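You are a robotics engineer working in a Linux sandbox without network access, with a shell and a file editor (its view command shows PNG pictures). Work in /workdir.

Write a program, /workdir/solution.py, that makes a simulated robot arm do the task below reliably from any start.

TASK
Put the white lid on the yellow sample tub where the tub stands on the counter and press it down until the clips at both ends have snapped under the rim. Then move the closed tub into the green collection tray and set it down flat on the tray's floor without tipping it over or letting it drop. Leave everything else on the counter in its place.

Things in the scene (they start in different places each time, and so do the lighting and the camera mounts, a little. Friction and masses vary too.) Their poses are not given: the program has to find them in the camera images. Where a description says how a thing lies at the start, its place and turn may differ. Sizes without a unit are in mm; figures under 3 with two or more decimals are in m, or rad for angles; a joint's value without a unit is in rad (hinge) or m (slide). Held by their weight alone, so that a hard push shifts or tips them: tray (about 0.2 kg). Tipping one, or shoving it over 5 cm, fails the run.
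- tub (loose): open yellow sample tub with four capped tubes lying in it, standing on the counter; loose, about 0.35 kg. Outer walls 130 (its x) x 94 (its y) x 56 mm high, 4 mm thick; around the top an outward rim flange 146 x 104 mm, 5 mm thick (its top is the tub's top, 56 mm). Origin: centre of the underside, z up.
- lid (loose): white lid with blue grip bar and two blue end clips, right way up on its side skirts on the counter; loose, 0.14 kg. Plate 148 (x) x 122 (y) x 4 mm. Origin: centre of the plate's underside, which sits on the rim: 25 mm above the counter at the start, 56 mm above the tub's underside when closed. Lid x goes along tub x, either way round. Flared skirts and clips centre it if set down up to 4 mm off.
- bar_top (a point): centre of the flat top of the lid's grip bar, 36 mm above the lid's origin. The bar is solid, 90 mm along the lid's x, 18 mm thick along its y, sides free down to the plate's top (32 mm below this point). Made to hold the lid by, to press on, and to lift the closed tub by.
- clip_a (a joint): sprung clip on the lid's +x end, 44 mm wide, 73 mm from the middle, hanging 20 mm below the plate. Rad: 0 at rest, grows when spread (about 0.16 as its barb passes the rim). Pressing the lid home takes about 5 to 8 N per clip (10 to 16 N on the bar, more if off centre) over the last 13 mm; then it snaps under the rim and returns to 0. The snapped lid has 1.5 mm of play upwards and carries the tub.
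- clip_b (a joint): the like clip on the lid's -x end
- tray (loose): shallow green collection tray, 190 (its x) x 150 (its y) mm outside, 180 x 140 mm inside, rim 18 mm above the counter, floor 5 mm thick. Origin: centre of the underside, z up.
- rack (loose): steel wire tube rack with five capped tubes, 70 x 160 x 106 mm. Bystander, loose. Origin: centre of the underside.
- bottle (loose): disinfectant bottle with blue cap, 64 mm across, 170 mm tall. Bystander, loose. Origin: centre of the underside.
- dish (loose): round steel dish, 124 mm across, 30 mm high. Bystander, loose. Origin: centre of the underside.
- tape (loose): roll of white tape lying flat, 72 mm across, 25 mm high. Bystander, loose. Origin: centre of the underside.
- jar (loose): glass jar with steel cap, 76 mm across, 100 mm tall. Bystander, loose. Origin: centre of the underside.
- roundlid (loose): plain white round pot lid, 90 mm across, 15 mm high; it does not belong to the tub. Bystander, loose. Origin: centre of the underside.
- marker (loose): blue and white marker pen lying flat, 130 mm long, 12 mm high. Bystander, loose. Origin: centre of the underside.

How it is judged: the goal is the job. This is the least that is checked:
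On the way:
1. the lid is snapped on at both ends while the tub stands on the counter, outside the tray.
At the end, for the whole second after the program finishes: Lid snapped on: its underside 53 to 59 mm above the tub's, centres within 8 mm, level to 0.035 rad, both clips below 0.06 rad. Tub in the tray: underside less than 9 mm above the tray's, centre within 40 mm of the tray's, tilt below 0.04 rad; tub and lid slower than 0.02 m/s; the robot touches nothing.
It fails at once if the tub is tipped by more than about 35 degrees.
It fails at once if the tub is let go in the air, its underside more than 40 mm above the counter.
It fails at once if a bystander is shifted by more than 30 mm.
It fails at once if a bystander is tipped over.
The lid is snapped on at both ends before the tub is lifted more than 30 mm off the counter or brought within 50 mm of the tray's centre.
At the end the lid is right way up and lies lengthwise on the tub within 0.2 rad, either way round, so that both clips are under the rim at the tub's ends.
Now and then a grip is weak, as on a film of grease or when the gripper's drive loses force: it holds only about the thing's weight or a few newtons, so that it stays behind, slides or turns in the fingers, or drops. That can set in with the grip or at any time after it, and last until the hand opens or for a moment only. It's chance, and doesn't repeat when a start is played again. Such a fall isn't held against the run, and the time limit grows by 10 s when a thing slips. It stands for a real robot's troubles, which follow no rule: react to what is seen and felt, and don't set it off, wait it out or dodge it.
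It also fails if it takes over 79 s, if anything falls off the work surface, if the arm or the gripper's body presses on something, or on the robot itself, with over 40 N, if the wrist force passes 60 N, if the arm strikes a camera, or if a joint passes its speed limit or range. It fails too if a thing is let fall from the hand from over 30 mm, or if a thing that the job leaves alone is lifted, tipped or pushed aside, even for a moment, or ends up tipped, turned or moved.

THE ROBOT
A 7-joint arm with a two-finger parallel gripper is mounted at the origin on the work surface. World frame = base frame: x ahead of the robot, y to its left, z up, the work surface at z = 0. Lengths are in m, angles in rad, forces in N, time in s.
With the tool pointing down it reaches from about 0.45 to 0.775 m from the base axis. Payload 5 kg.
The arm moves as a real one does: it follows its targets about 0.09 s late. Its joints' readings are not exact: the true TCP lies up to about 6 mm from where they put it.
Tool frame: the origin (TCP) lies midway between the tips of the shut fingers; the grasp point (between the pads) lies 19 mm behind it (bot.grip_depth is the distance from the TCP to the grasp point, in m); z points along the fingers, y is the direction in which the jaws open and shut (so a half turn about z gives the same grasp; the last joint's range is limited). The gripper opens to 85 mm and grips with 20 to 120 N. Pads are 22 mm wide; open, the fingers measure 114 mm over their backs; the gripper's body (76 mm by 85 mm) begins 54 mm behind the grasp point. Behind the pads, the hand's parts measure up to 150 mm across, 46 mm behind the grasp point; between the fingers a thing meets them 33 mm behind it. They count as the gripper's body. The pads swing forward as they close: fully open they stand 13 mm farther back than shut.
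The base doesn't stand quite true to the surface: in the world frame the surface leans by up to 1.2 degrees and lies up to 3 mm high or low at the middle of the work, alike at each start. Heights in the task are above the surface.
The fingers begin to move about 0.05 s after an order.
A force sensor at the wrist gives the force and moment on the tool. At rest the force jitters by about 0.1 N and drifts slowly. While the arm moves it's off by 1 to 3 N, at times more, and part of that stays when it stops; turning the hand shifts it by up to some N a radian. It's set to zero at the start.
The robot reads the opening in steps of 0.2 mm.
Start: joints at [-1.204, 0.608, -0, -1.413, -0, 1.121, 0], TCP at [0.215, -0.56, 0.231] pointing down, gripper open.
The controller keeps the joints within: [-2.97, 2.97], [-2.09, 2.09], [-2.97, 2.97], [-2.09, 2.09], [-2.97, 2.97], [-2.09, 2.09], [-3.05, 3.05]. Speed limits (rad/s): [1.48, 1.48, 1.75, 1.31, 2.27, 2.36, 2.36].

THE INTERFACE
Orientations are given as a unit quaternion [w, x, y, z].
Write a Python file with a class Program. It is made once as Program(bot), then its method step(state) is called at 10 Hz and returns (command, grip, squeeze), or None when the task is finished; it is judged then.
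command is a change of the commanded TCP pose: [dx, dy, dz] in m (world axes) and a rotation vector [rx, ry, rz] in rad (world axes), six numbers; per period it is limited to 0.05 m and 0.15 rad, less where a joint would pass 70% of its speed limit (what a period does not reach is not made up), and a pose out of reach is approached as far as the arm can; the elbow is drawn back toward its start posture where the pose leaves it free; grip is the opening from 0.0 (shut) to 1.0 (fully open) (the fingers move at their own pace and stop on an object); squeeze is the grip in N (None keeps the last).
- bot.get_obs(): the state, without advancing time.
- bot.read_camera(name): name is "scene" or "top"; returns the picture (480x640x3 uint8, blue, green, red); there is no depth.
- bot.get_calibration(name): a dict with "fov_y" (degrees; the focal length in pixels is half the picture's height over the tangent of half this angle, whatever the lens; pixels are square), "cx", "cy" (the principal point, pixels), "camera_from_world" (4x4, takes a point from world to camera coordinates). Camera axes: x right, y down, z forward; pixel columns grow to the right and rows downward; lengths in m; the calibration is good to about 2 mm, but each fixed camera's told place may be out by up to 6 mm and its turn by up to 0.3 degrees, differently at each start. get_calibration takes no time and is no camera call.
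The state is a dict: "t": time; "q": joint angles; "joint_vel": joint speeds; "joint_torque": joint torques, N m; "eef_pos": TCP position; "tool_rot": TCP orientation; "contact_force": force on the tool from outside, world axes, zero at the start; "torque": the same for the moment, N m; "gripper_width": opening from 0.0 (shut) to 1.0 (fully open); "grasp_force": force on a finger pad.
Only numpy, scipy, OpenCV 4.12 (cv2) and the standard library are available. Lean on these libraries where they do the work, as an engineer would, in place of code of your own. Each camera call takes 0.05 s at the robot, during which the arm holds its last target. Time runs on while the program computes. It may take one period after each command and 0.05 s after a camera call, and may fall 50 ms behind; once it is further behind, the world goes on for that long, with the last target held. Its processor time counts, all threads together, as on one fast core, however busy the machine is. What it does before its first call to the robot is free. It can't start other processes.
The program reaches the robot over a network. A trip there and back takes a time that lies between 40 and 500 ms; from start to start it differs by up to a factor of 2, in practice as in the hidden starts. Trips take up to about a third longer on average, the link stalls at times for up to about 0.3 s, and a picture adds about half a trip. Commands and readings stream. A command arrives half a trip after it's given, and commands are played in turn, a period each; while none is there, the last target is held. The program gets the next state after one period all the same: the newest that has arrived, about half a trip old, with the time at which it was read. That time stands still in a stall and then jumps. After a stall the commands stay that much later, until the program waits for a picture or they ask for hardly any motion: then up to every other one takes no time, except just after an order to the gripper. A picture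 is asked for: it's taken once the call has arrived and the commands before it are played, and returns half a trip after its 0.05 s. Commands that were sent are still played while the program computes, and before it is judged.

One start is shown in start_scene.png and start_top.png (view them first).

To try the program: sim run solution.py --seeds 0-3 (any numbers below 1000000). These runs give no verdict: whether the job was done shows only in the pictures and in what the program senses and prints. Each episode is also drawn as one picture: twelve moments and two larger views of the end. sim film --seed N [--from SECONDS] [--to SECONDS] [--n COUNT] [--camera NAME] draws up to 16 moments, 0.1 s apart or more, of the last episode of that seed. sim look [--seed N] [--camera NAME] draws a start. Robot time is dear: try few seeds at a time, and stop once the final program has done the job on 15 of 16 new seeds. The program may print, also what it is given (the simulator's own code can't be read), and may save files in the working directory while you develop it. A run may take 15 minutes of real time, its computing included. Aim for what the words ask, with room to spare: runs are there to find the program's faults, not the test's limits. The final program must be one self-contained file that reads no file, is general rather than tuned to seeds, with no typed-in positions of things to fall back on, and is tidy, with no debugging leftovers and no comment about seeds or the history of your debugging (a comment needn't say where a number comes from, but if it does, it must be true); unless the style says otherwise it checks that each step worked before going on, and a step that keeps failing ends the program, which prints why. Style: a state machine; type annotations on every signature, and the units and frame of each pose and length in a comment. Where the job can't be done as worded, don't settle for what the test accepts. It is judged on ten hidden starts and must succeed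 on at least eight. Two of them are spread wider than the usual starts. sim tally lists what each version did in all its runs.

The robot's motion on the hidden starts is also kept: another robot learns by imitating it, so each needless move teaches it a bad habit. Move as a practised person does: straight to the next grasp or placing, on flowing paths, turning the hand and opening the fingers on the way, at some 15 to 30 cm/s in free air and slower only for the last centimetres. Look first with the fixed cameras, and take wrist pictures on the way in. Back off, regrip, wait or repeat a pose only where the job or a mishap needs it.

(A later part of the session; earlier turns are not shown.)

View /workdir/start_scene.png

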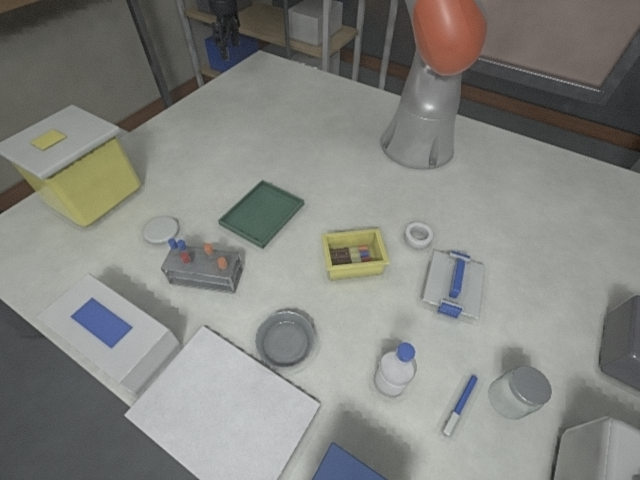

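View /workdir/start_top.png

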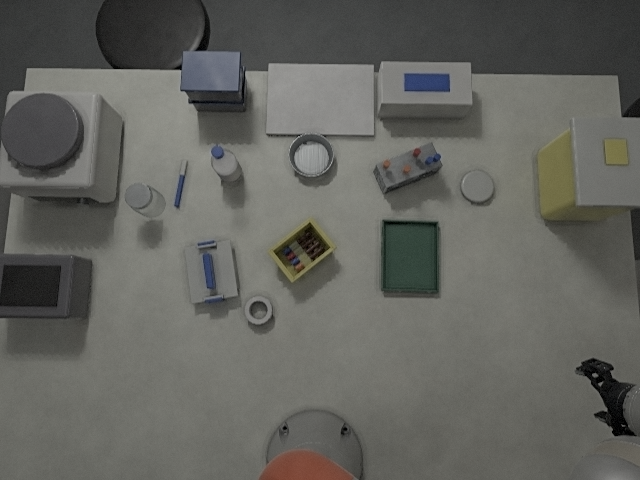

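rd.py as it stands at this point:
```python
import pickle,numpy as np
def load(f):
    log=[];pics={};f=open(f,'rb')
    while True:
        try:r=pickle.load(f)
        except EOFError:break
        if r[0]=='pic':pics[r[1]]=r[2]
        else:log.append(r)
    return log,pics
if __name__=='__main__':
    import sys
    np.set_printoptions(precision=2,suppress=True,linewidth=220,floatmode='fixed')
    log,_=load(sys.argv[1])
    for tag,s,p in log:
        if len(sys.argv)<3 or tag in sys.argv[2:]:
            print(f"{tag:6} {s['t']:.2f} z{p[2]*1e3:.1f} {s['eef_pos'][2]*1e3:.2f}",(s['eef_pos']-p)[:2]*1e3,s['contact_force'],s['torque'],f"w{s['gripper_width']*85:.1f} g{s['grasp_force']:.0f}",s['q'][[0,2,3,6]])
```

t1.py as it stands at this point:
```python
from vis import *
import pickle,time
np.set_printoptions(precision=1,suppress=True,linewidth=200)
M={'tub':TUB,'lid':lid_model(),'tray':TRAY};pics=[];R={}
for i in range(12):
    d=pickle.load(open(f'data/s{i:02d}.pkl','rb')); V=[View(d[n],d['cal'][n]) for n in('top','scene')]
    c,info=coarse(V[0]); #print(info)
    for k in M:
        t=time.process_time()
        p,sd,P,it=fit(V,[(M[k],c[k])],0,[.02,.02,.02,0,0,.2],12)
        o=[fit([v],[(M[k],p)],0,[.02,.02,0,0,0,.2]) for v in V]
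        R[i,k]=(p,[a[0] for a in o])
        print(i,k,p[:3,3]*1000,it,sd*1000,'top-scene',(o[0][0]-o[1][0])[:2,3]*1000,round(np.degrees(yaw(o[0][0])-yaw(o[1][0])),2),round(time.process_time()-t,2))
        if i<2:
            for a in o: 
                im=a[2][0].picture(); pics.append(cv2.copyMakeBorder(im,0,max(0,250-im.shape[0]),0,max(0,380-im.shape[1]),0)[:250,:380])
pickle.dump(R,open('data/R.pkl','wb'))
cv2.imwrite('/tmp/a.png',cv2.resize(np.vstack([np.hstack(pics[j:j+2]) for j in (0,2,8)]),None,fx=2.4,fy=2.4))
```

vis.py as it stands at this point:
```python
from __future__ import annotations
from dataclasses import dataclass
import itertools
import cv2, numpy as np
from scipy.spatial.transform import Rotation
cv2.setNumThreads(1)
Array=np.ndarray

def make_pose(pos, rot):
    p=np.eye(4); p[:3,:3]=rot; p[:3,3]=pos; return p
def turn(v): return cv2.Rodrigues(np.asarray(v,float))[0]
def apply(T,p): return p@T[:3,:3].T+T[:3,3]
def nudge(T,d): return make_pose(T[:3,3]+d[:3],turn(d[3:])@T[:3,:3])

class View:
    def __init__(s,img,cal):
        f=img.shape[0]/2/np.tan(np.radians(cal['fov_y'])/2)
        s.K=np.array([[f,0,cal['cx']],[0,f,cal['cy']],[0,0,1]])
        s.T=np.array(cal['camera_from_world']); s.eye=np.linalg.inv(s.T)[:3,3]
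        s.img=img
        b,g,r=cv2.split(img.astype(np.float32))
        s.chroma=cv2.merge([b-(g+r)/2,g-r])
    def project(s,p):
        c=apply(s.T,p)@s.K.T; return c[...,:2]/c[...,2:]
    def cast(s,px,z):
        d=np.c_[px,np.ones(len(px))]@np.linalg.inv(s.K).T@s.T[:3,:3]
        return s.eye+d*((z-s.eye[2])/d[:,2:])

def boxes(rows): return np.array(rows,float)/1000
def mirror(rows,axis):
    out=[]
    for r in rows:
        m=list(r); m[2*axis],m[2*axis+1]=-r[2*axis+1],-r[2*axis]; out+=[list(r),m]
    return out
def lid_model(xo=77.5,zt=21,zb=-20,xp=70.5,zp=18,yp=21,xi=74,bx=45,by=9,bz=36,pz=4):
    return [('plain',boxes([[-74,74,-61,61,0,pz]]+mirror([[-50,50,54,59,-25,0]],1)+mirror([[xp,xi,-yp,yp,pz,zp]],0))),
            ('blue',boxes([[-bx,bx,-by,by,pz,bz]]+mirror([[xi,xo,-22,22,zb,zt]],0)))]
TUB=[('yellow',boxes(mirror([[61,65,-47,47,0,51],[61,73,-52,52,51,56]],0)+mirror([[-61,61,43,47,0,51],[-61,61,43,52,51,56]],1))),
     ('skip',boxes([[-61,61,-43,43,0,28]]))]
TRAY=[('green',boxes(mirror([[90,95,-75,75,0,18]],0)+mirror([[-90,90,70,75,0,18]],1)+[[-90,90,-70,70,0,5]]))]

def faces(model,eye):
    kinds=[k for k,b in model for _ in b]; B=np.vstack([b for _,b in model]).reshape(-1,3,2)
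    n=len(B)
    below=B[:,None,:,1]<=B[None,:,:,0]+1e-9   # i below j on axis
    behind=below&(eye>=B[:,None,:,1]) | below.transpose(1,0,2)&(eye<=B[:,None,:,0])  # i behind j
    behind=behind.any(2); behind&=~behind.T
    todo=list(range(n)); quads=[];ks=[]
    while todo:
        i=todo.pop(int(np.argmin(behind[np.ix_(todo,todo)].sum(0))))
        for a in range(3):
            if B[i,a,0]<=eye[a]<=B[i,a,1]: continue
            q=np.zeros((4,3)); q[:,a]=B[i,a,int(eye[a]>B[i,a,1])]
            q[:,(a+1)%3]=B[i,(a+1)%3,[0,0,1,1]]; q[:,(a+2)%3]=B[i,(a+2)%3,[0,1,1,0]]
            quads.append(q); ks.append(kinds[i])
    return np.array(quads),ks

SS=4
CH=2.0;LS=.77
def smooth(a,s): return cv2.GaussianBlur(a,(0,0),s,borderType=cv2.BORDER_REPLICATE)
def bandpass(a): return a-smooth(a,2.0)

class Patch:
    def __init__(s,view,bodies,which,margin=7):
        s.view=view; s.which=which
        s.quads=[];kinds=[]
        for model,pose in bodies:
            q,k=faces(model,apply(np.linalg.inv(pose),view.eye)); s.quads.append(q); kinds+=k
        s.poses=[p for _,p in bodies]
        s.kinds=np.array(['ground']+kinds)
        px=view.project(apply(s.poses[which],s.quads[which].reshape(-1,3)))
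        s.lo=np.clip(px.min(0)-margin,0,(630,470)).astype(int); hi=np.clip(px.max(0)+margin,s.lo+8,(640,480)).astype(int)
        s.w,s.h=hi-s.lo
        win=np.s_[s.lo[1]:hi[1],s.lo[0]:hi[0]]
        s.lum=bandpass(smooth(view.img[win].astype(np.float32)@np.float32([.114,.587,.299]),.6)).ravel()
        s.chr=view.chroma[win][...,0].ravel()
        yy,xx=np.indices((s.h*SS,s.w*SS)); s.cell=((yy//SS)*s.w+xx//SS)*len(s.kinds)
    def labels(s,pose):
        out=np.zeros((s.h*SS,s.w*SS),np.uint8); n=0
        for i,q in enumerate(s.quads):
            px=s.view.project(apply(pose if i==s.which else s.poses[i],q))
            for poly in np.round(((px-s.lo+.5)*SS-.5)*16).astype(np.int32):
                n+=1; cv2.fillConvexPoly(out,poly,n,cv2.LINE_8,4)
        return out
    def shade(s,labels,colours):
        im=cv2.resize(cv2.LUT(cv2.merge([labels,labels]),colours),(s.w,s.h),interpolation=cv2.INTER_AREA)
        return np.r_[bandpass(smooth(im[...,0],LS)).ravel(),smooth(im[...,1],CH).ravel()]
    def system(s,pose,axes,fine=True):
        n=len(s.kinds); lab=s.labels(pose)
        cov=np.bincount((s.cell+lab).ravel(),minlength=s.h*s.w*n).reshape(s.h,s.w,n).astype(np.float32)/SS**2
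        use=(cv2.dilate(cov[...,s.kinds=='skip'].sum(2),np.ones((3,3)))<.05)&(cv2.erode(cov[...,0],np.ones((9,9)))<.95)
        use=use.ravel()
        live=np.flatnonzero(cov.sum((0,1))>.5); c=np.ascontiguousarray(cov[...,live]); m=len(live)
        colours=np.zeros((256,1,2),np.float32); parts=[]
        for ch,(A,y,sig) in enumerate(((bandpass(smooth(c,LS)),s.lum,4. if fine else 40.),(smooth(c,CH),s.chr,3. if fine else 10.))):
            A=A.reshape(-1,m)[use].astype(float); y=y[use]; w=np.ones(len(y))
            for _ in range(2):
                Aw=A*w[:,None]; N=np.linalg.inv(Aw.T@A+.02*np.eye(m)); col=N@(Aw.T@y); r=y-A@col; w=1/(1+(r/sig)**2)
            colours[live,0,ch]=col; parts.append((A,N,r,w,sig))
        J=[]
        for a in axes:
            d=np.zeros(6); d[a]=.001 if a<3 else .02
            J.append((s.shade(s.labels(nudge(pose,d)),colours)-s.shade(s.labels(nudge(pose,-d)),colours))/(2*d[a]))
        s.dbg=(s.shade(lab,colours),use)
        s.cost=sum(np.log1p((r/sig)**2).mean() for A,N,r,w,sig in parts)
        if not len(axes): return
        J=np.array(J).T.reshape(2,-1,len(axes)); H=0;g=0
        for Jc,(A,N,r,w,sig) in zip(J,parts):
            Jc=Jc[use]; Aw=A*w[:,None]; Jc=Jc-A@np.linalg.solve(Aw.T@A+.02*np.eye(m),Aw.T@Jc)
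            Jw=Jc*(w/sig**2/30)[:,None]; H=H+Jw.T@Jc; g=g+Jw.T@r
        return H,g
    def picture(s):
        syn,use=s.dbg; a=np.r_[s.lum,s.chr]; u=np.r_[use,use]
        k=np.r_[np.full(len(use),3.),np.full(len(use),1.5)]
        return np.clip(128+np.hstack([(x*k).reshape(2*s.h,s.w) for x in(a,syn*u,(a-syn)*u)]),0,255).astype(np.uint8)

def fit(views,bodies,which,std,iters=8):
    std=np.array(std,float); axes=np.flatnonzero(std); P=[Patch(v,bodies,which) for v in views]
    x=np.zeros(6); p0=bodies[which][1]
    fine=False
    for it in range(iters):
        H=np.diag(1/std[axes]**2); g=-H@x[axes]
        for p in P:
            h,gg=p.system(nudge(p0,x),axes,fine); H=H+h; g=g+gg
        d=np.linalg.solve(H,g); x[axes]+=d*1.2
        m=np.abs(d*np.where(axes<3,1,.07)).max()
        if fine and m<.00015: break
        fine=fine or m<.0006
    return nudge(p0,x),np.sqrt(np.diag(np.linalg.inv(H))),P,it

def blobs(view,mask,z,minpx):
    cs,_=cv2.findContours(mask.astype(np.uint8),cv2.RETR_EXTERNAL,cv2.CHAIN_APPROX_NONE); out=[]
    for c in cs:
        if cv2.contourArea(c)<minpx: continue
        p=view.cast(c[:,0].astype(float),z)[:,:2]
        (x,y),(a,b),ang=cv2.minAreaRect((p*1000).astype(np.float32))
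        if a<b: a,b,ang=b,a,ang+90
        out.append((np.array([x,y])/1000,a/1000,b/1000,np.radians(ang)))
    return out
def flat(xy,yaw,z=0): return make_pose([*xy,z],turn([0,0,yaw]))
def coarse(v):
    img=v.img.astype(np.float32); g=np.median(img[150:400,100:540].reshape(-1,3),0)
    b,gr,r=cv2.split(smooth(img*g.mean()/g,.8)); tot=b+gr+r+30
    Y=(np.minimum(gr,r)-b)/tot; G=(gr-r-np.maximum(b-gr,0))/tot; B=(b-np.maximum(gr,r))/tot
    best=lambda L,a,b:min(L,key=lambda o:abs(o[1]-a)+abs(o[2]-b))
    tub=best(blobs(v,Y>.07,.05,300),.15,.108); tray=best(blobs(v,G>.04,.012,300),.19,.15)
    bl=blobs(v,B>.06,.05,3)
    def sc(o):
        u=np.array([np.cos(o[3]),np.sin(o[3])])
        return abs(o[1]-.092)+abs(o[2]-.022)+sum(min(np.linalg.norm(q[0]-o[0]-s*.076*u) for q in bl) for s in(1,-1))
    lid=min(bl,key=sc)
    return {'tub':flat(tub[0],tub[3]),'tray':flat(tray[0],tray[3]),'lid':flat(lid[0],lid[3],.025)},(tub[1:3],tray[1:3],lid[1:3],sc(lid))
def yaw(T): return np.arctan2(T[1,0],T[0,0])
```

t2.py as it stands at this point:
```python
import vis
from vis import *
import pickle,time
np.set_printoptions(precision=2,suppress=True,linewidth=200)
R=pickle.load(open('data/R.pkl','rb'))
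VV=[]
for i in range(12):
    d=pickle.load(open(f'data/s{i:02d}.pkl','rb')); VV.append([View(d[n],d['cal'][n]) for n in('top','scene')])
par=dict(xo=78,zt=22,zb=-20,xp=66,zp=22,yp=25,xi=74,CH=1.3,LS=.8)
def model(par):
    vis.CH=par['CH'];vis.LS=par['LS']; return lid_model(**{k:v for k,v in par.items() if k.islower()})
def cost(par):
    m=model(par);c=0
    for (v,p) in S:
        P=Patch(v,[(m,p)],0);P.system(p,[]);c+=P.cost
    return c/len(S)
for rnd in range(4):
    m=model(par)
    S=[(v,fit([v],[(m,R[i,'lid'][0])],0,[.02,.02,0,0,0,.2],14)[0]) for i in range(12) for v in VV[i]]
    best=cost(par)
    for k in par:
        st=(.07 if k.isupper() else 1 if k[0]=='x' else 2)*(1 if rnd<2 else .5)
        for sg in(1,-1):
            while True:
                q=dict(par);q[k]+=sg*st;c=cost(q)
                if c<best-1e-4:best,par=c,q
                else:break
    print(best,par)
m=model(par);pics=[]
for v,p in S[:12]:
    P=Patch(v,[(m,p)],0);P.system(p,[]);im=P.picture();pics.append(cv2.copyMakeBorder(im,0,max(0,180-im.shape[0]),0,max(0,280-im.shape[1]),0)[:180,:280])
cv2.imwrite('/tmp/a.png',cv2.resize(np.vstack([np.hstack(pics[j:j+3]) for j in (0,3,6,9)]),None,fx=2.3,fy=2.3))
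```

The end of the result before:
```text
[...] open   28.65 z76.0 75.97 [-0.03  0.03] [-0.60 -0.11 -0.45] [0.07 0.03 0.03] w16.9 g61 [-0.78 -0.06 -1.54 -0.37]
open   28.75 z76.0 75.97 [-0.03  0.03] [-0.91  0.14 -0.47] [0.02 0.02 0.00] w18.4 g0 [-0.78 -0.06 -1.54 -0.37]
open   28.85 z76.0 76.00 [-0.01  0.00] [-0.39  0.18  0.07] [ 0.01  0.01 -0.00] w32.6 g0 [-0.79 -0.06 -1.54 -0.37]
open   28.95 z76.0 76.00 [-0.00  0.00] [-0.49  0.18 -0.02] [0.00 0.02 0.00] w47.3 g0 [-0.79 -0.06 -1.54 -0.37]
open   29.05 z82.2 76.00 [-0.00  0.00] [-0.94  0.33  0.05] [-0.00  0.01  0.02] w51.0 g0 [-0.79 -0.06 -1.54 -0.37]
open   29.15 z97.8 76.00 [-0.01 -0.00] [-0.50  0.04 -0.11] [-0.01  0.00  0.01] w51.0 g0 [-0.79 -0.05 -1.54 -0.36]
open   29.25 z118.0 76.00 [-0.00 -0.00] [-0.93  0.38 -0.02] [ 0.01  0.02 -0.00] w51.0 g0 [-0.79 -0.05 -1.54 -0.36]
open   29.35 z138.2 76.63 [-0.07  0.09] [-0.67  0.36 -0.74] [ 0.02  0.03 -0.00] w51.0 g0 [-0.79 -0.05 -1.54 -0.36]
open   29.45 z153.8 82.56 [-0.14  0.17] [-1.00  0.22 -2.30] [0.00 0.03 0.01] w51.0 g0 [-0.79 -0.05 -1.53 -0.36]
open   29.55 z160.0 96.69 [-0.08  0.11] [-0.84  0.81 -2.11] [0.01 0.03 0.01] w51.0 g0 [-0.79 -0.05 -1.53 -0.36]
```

```bash
cd /workdir; python3 rd.py data/run*.pkl press | sed -n 18,38p; python3 - <<'E'
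from rd import *; import glob,cv2
log,p=load(glob.glob('data/run*.pkl')[0])
ims=[]
for k,(x,y) in (('grasp',(342,225)),('hover',(440,220)),('pressed',(440,230)),('lifted',(440,220)),('overtray',(220,130)),('end',(222,135))):
    ims.append(cv2.resize(p[k]['scene'][y-60:y+45,x-52:x+52],None,fx=6,fy=6,interpolation=cv2.INTER_CUBIC))
cv2.imwrite('/tmp/a.png',np.vstack([np.hstack(ims[:3]),np.hstack(ims[3:])]))
E
```

View /tmp/a.png

```text
press  13.87 z90.0 92.73 [-0.03 -0.02] [-0.88 -1.47 -1.10] [-0.05  0.05  0.02] w16.9 g58 [ 0.30  0.30 -1.96 -0.95]
press  13.97 z89.0 91.74 [-0.04 -0.01] [-1.25 -1.49 -0.97] [-0.05  0.04  0.01] w16.9 g58 [ 0.31  0.30 -1.96 -0.95]
press  14.07 z88.0 90.73 [-0.03 -0.02] [-0.80 -1.18 -1.18] [-0.04  0.03  0.01] w16.9 g58 [ 0.31  0.29 -1.96 -0.96]
press  14.17 z87.0 89.74 [-0.04 -0.01] [-0.77 -1.18 -1.06] [-0.06  0.02  0.03] w16.9 g58 [ 0.31  0.29 -1.96 -0.96]
press  14.27 z86.0 88.74 [-0.03 -0.02] [-1.18 -1.81 -1.22] [-0.06  0.03  0.01] w16.9 g58 [ 0.32  0.28 -1.96 -0.96]
press  14.37 z85.0 87.74 [-0.04  0.00] [-0.92 -1.48 -1.25] [-0.06  0.01  0.03] w16.9 g58 [ 0.32  0.28 -1.96 -0.96]
press  14.47 z84.0 86.74 [-0.02  0.00] [-0.65 -1.25 -0.72] [0.11 0.04 0.04] w16.9 g59 [ 0.32  0.28 -1.96 -0.96]
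press  14.57 z83.0 85.76 [-0.00  0.05] [-0.68 -1.10 -0.18] [0.18 0.01 0.05] w16.9 g59 [ 0.33  0.27 -1.96 -0.97]
press  14.67 z82.0 84.79 [0.05 0.07] [-0.15 -1.28  0.66] [ 0.06 -0.11  0.05] w16.9 g59 [ 0.33  0.26 -1.96 -0.97]
press  14.77 z81.0 83.81 [0.09 0.07] [ 0.08 -0.96  1.28] [ 0.05 -0.15  0.05] w16.9 g59 [ 0.33  0.26 -1.96 -0.97]
press  14.87 z80.0 82.82 [0.10 0.09] [-0.23 -1.08  1.65] [ 0.06 -0.13  0.09] w16.9 g59 [ 0.34  0.26 -1.96 -0.97]
press  14.97 z79.7 81.84 [0.14 0.11] [ 0.02 -1.10  3.26] [ 0.09 -0.19  0.08] w16.9 g59 [ 0.34  0.25 -1.96 -0.98]
press  15.07 z79.4 80.88 [0.20 0.15] [ 0.27 -0.87  4.77] [ 0.12 -0.27  0.09] w16.9 g59 [ 0.35  0.24 -1.96 -0.98]
press  15.17 z79.1 80.12 [0.21 0.16] [-0.11 -0.59  3.26] [ 0.06 -0.30  0.09] w16.9 g59 [ 0.36  0.23 -1.96 -0.99]
press  15.27 z78.8 79.76 [0.22 0.17] [ 0.64 -0.90  3.97] [ 0.02 -0.37  0.10] w16.9 g59 [ 0.36  0.23 -1.96 -0.99]
press  15.37 z78.5 79.45 [0.22 0.16] [ 0.51 -0.71  3.17] [-0.01 -0.37  0.08] w16.9 g59 [ 0.36  0.23 -1.96 -0.99]
press  15.47 z78.2 79.14 [0.20 0.14] [ 0.53 -1.04  2.93] [-0.06 -0.32  0.09] w16.9 g59 [ 0.37  0.22 -1.96 -1.00]
press  15.57 z77.9 78.80 [0.11 0.11] [ 0.25 -1.72 -0.45] [-0.04 -0.19  0.04] w16.9 g59 [ 0.37  0.22 -1.96 -1.00]
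press  15.67 z77.6 78.46 [0.09 0.03] [ 0.22 -1.55  0.94] [-0.06 -0.15  0.07] w16.9 g59 [ 0.37  0.22 -1.96 -1.00]
press  15.77 z77.3 78.17 [0.08 0.04] [ 0.37 -1.75  0.67] [-0.04 -0.17  0.07] w16.9 g59 [ 0.38  0.21 -1.96 -1.00]
press  15.87 z77.0 77.86 [0.08 0.04] [ 0.05 -1.27  0.59] [-0.05 -0.15  0.06] w16.9 g59 [ 0.38  0.20 -1.96 -1.01]
```

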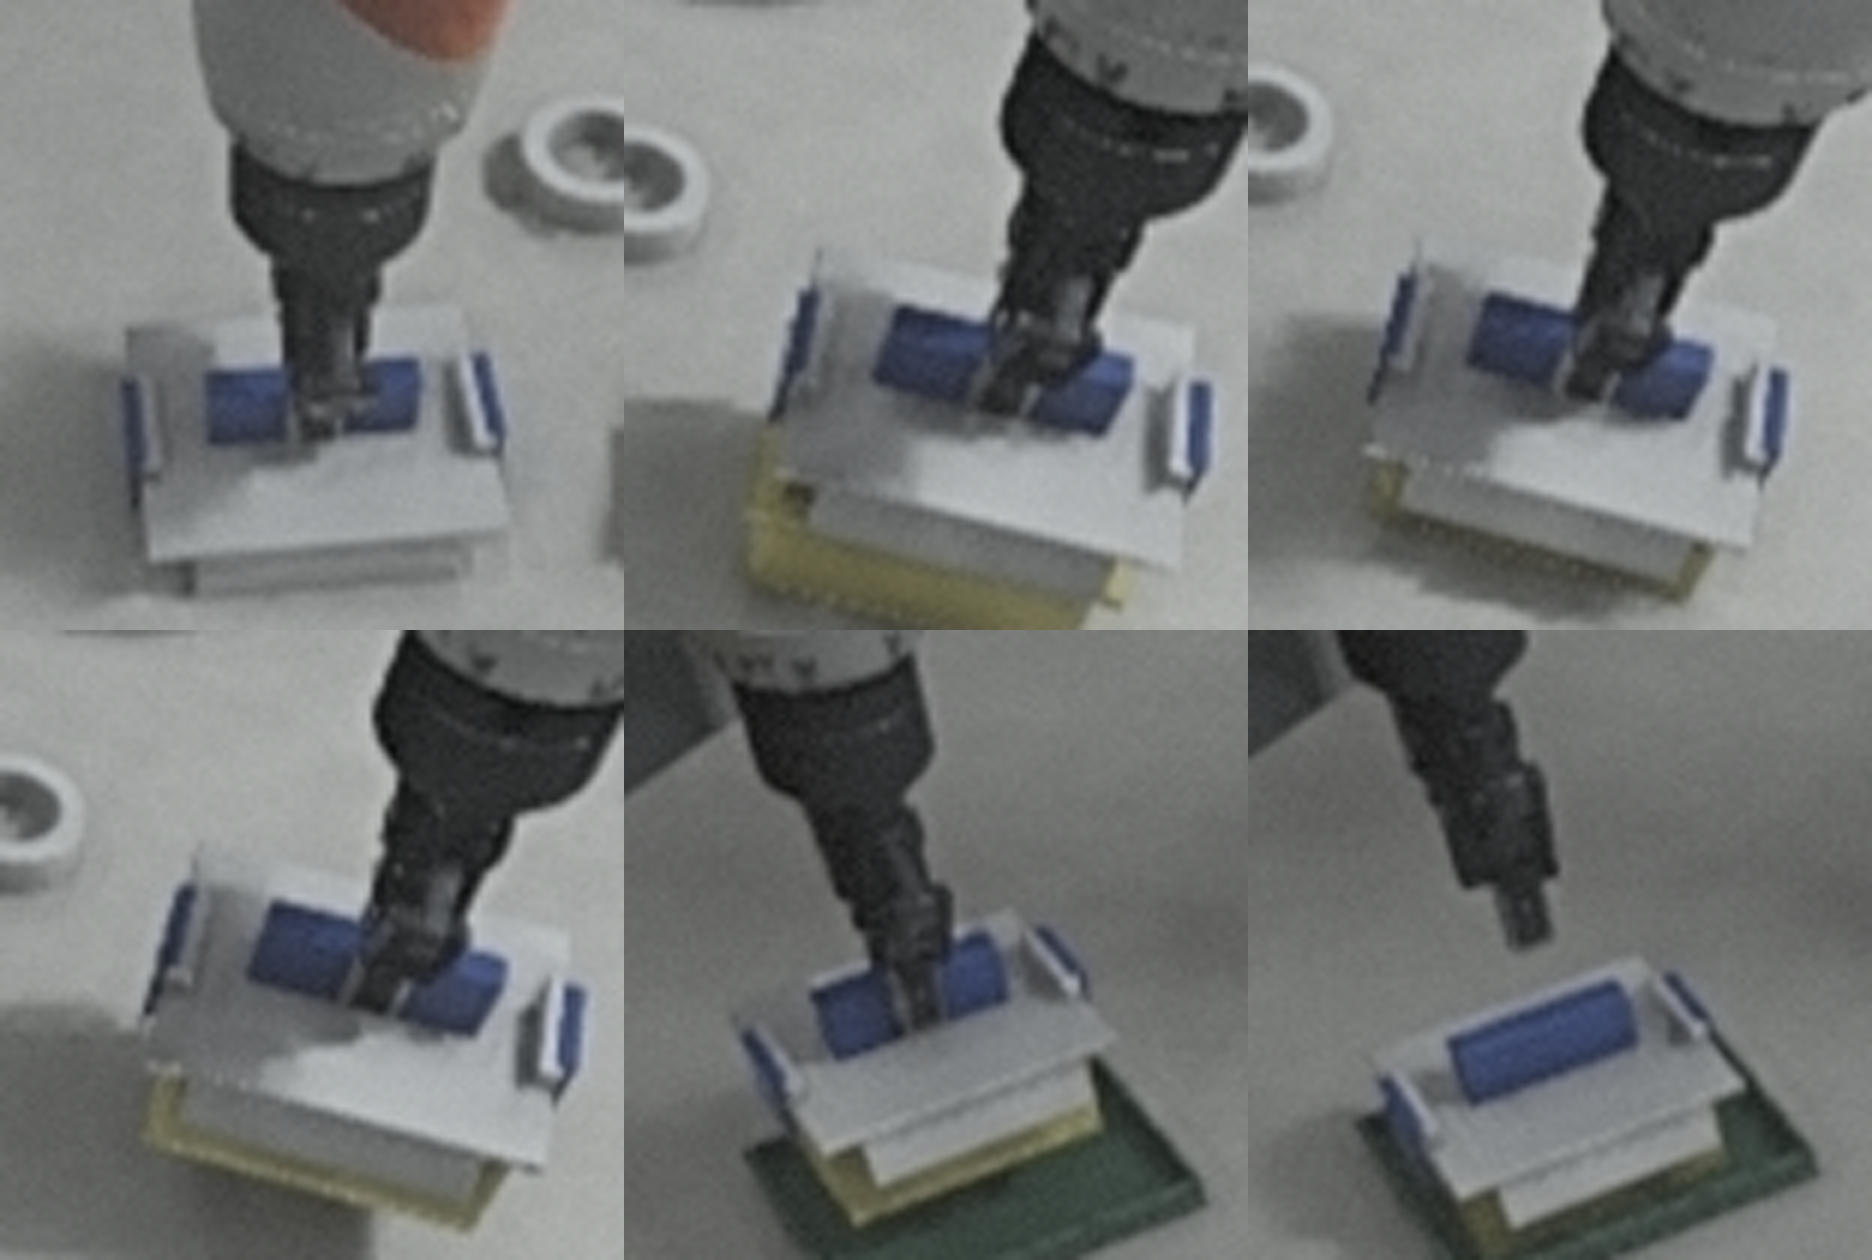

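```bash
cd /workdir; sed -i 's/pz=4):/pz=4,sx=56,sy=59,px=74,py=61,xq=73,sz=-25):/; s/\[-50,50,54,59,-25,0\]/[-sx,sx,sy-3,sy,sz,0]/; s/\[-74,74,-61,61,0,pz\]/[-px,px,-py,py,0,pz]/; s/\[xp,xi,-yp/[xp,xq,-yp/' vis.py
sed -i "s/^par=.*/par=dict(xo=77.5,zt=22,zb=-20,xp=67,zp=23,yp=25,xi=74,xq=72,bx=45,by=9,bz=36,pz=4,sx=56,sy=59,sz=-25,py=61,CH=2.,LS=.77)/; s/1 if k\[0\]=='x' else 2/1 if k[0] in 'xbp' else 2/" t2.py; OPENBLAS_NUM_THREADS=1 python3 t2.py
```

View /tmp/a.png

```text
0.5508722425523377 {'xo': 77.5, 'zt': 20, 'zb': -20, 'xp': 68, 'zp': 15, 'yp': 25, 'xi': 74, 'xq': 70, 'bx': 44, 'by': 9, 'bz': 36, 'pz': 6, 'sx': 62, 'sy': 67, 'sz': -25, 'py': 61, 'CH': 2.0, 'LS': 0.8400000000000001}
0.5369071777453404 {'xo': 77.5, 'zt': 18, 'zb': -20, 'xp': 66, 'zp': 17, 'yp': 25, 'xi': 73, 'xq': 70, 'bx': 44, 'by': 9, 'bz': 36, 'pz': 7, 'sx': 62, 'sy': 67, 'sz': -25, 'py': 61, 'CH': 2.0, 'LS': 0.8400000000000001}
0.5206604070836968 {'xo': 77.5, 'zt': 18, 'zb': -19.0, 'xp': 65.0, 'zp': 17, 'yp': 25, 'xi': 73, 'xq': 70, 'bx': 44, 'by': 8.5, 'bz': 36.5, 'pz': 6.5, 'sx': 62, 'sy': 67, 'sz': -25, 'py': 61.5, 'CH': 2.0700000000000003, 'LS': 0.8400000000000001}
0.5174124865201738 {'xo': 77.5, 'zt': 18, 'zb': -19.0, 'xp': 65.0, 'zp': 17, 'yp': 25, 'xi': 72.5, 'xq': 70, 'bx': 44, 'by': 8.0, 'bz': 37.0, 'pz': 6.5, 'sx': 62, 'sy': 67, 'sz': -24.0, 'py': 61.0, 'CH': 2.1050000000000004, 'LS': 0.805}
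```

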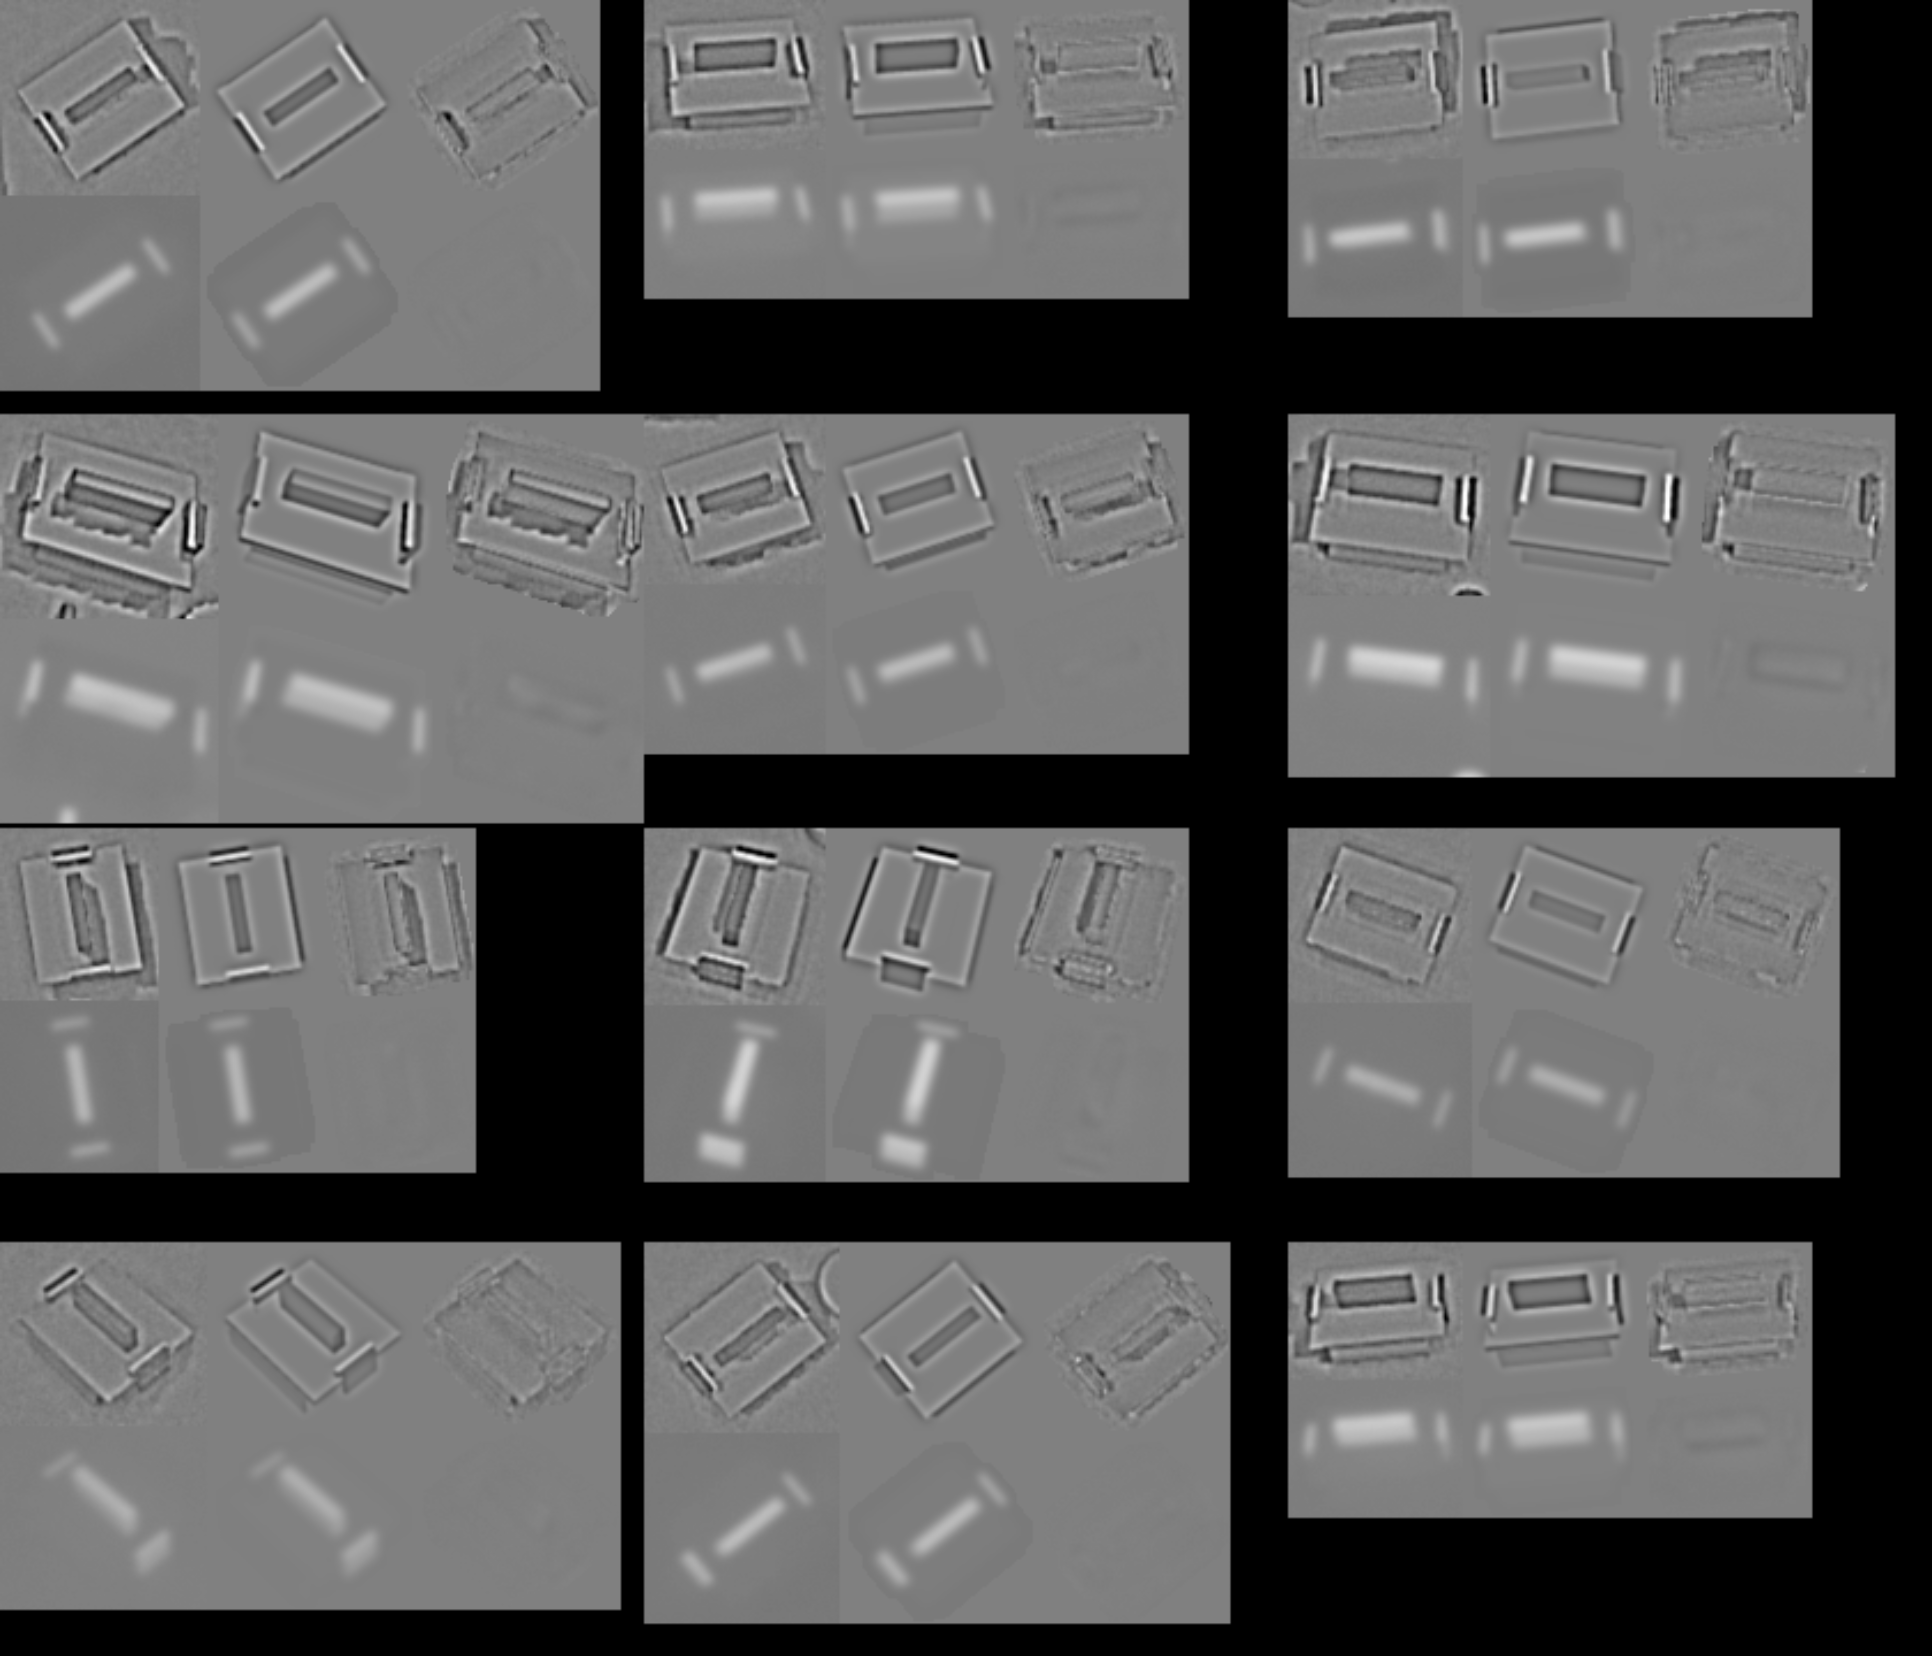

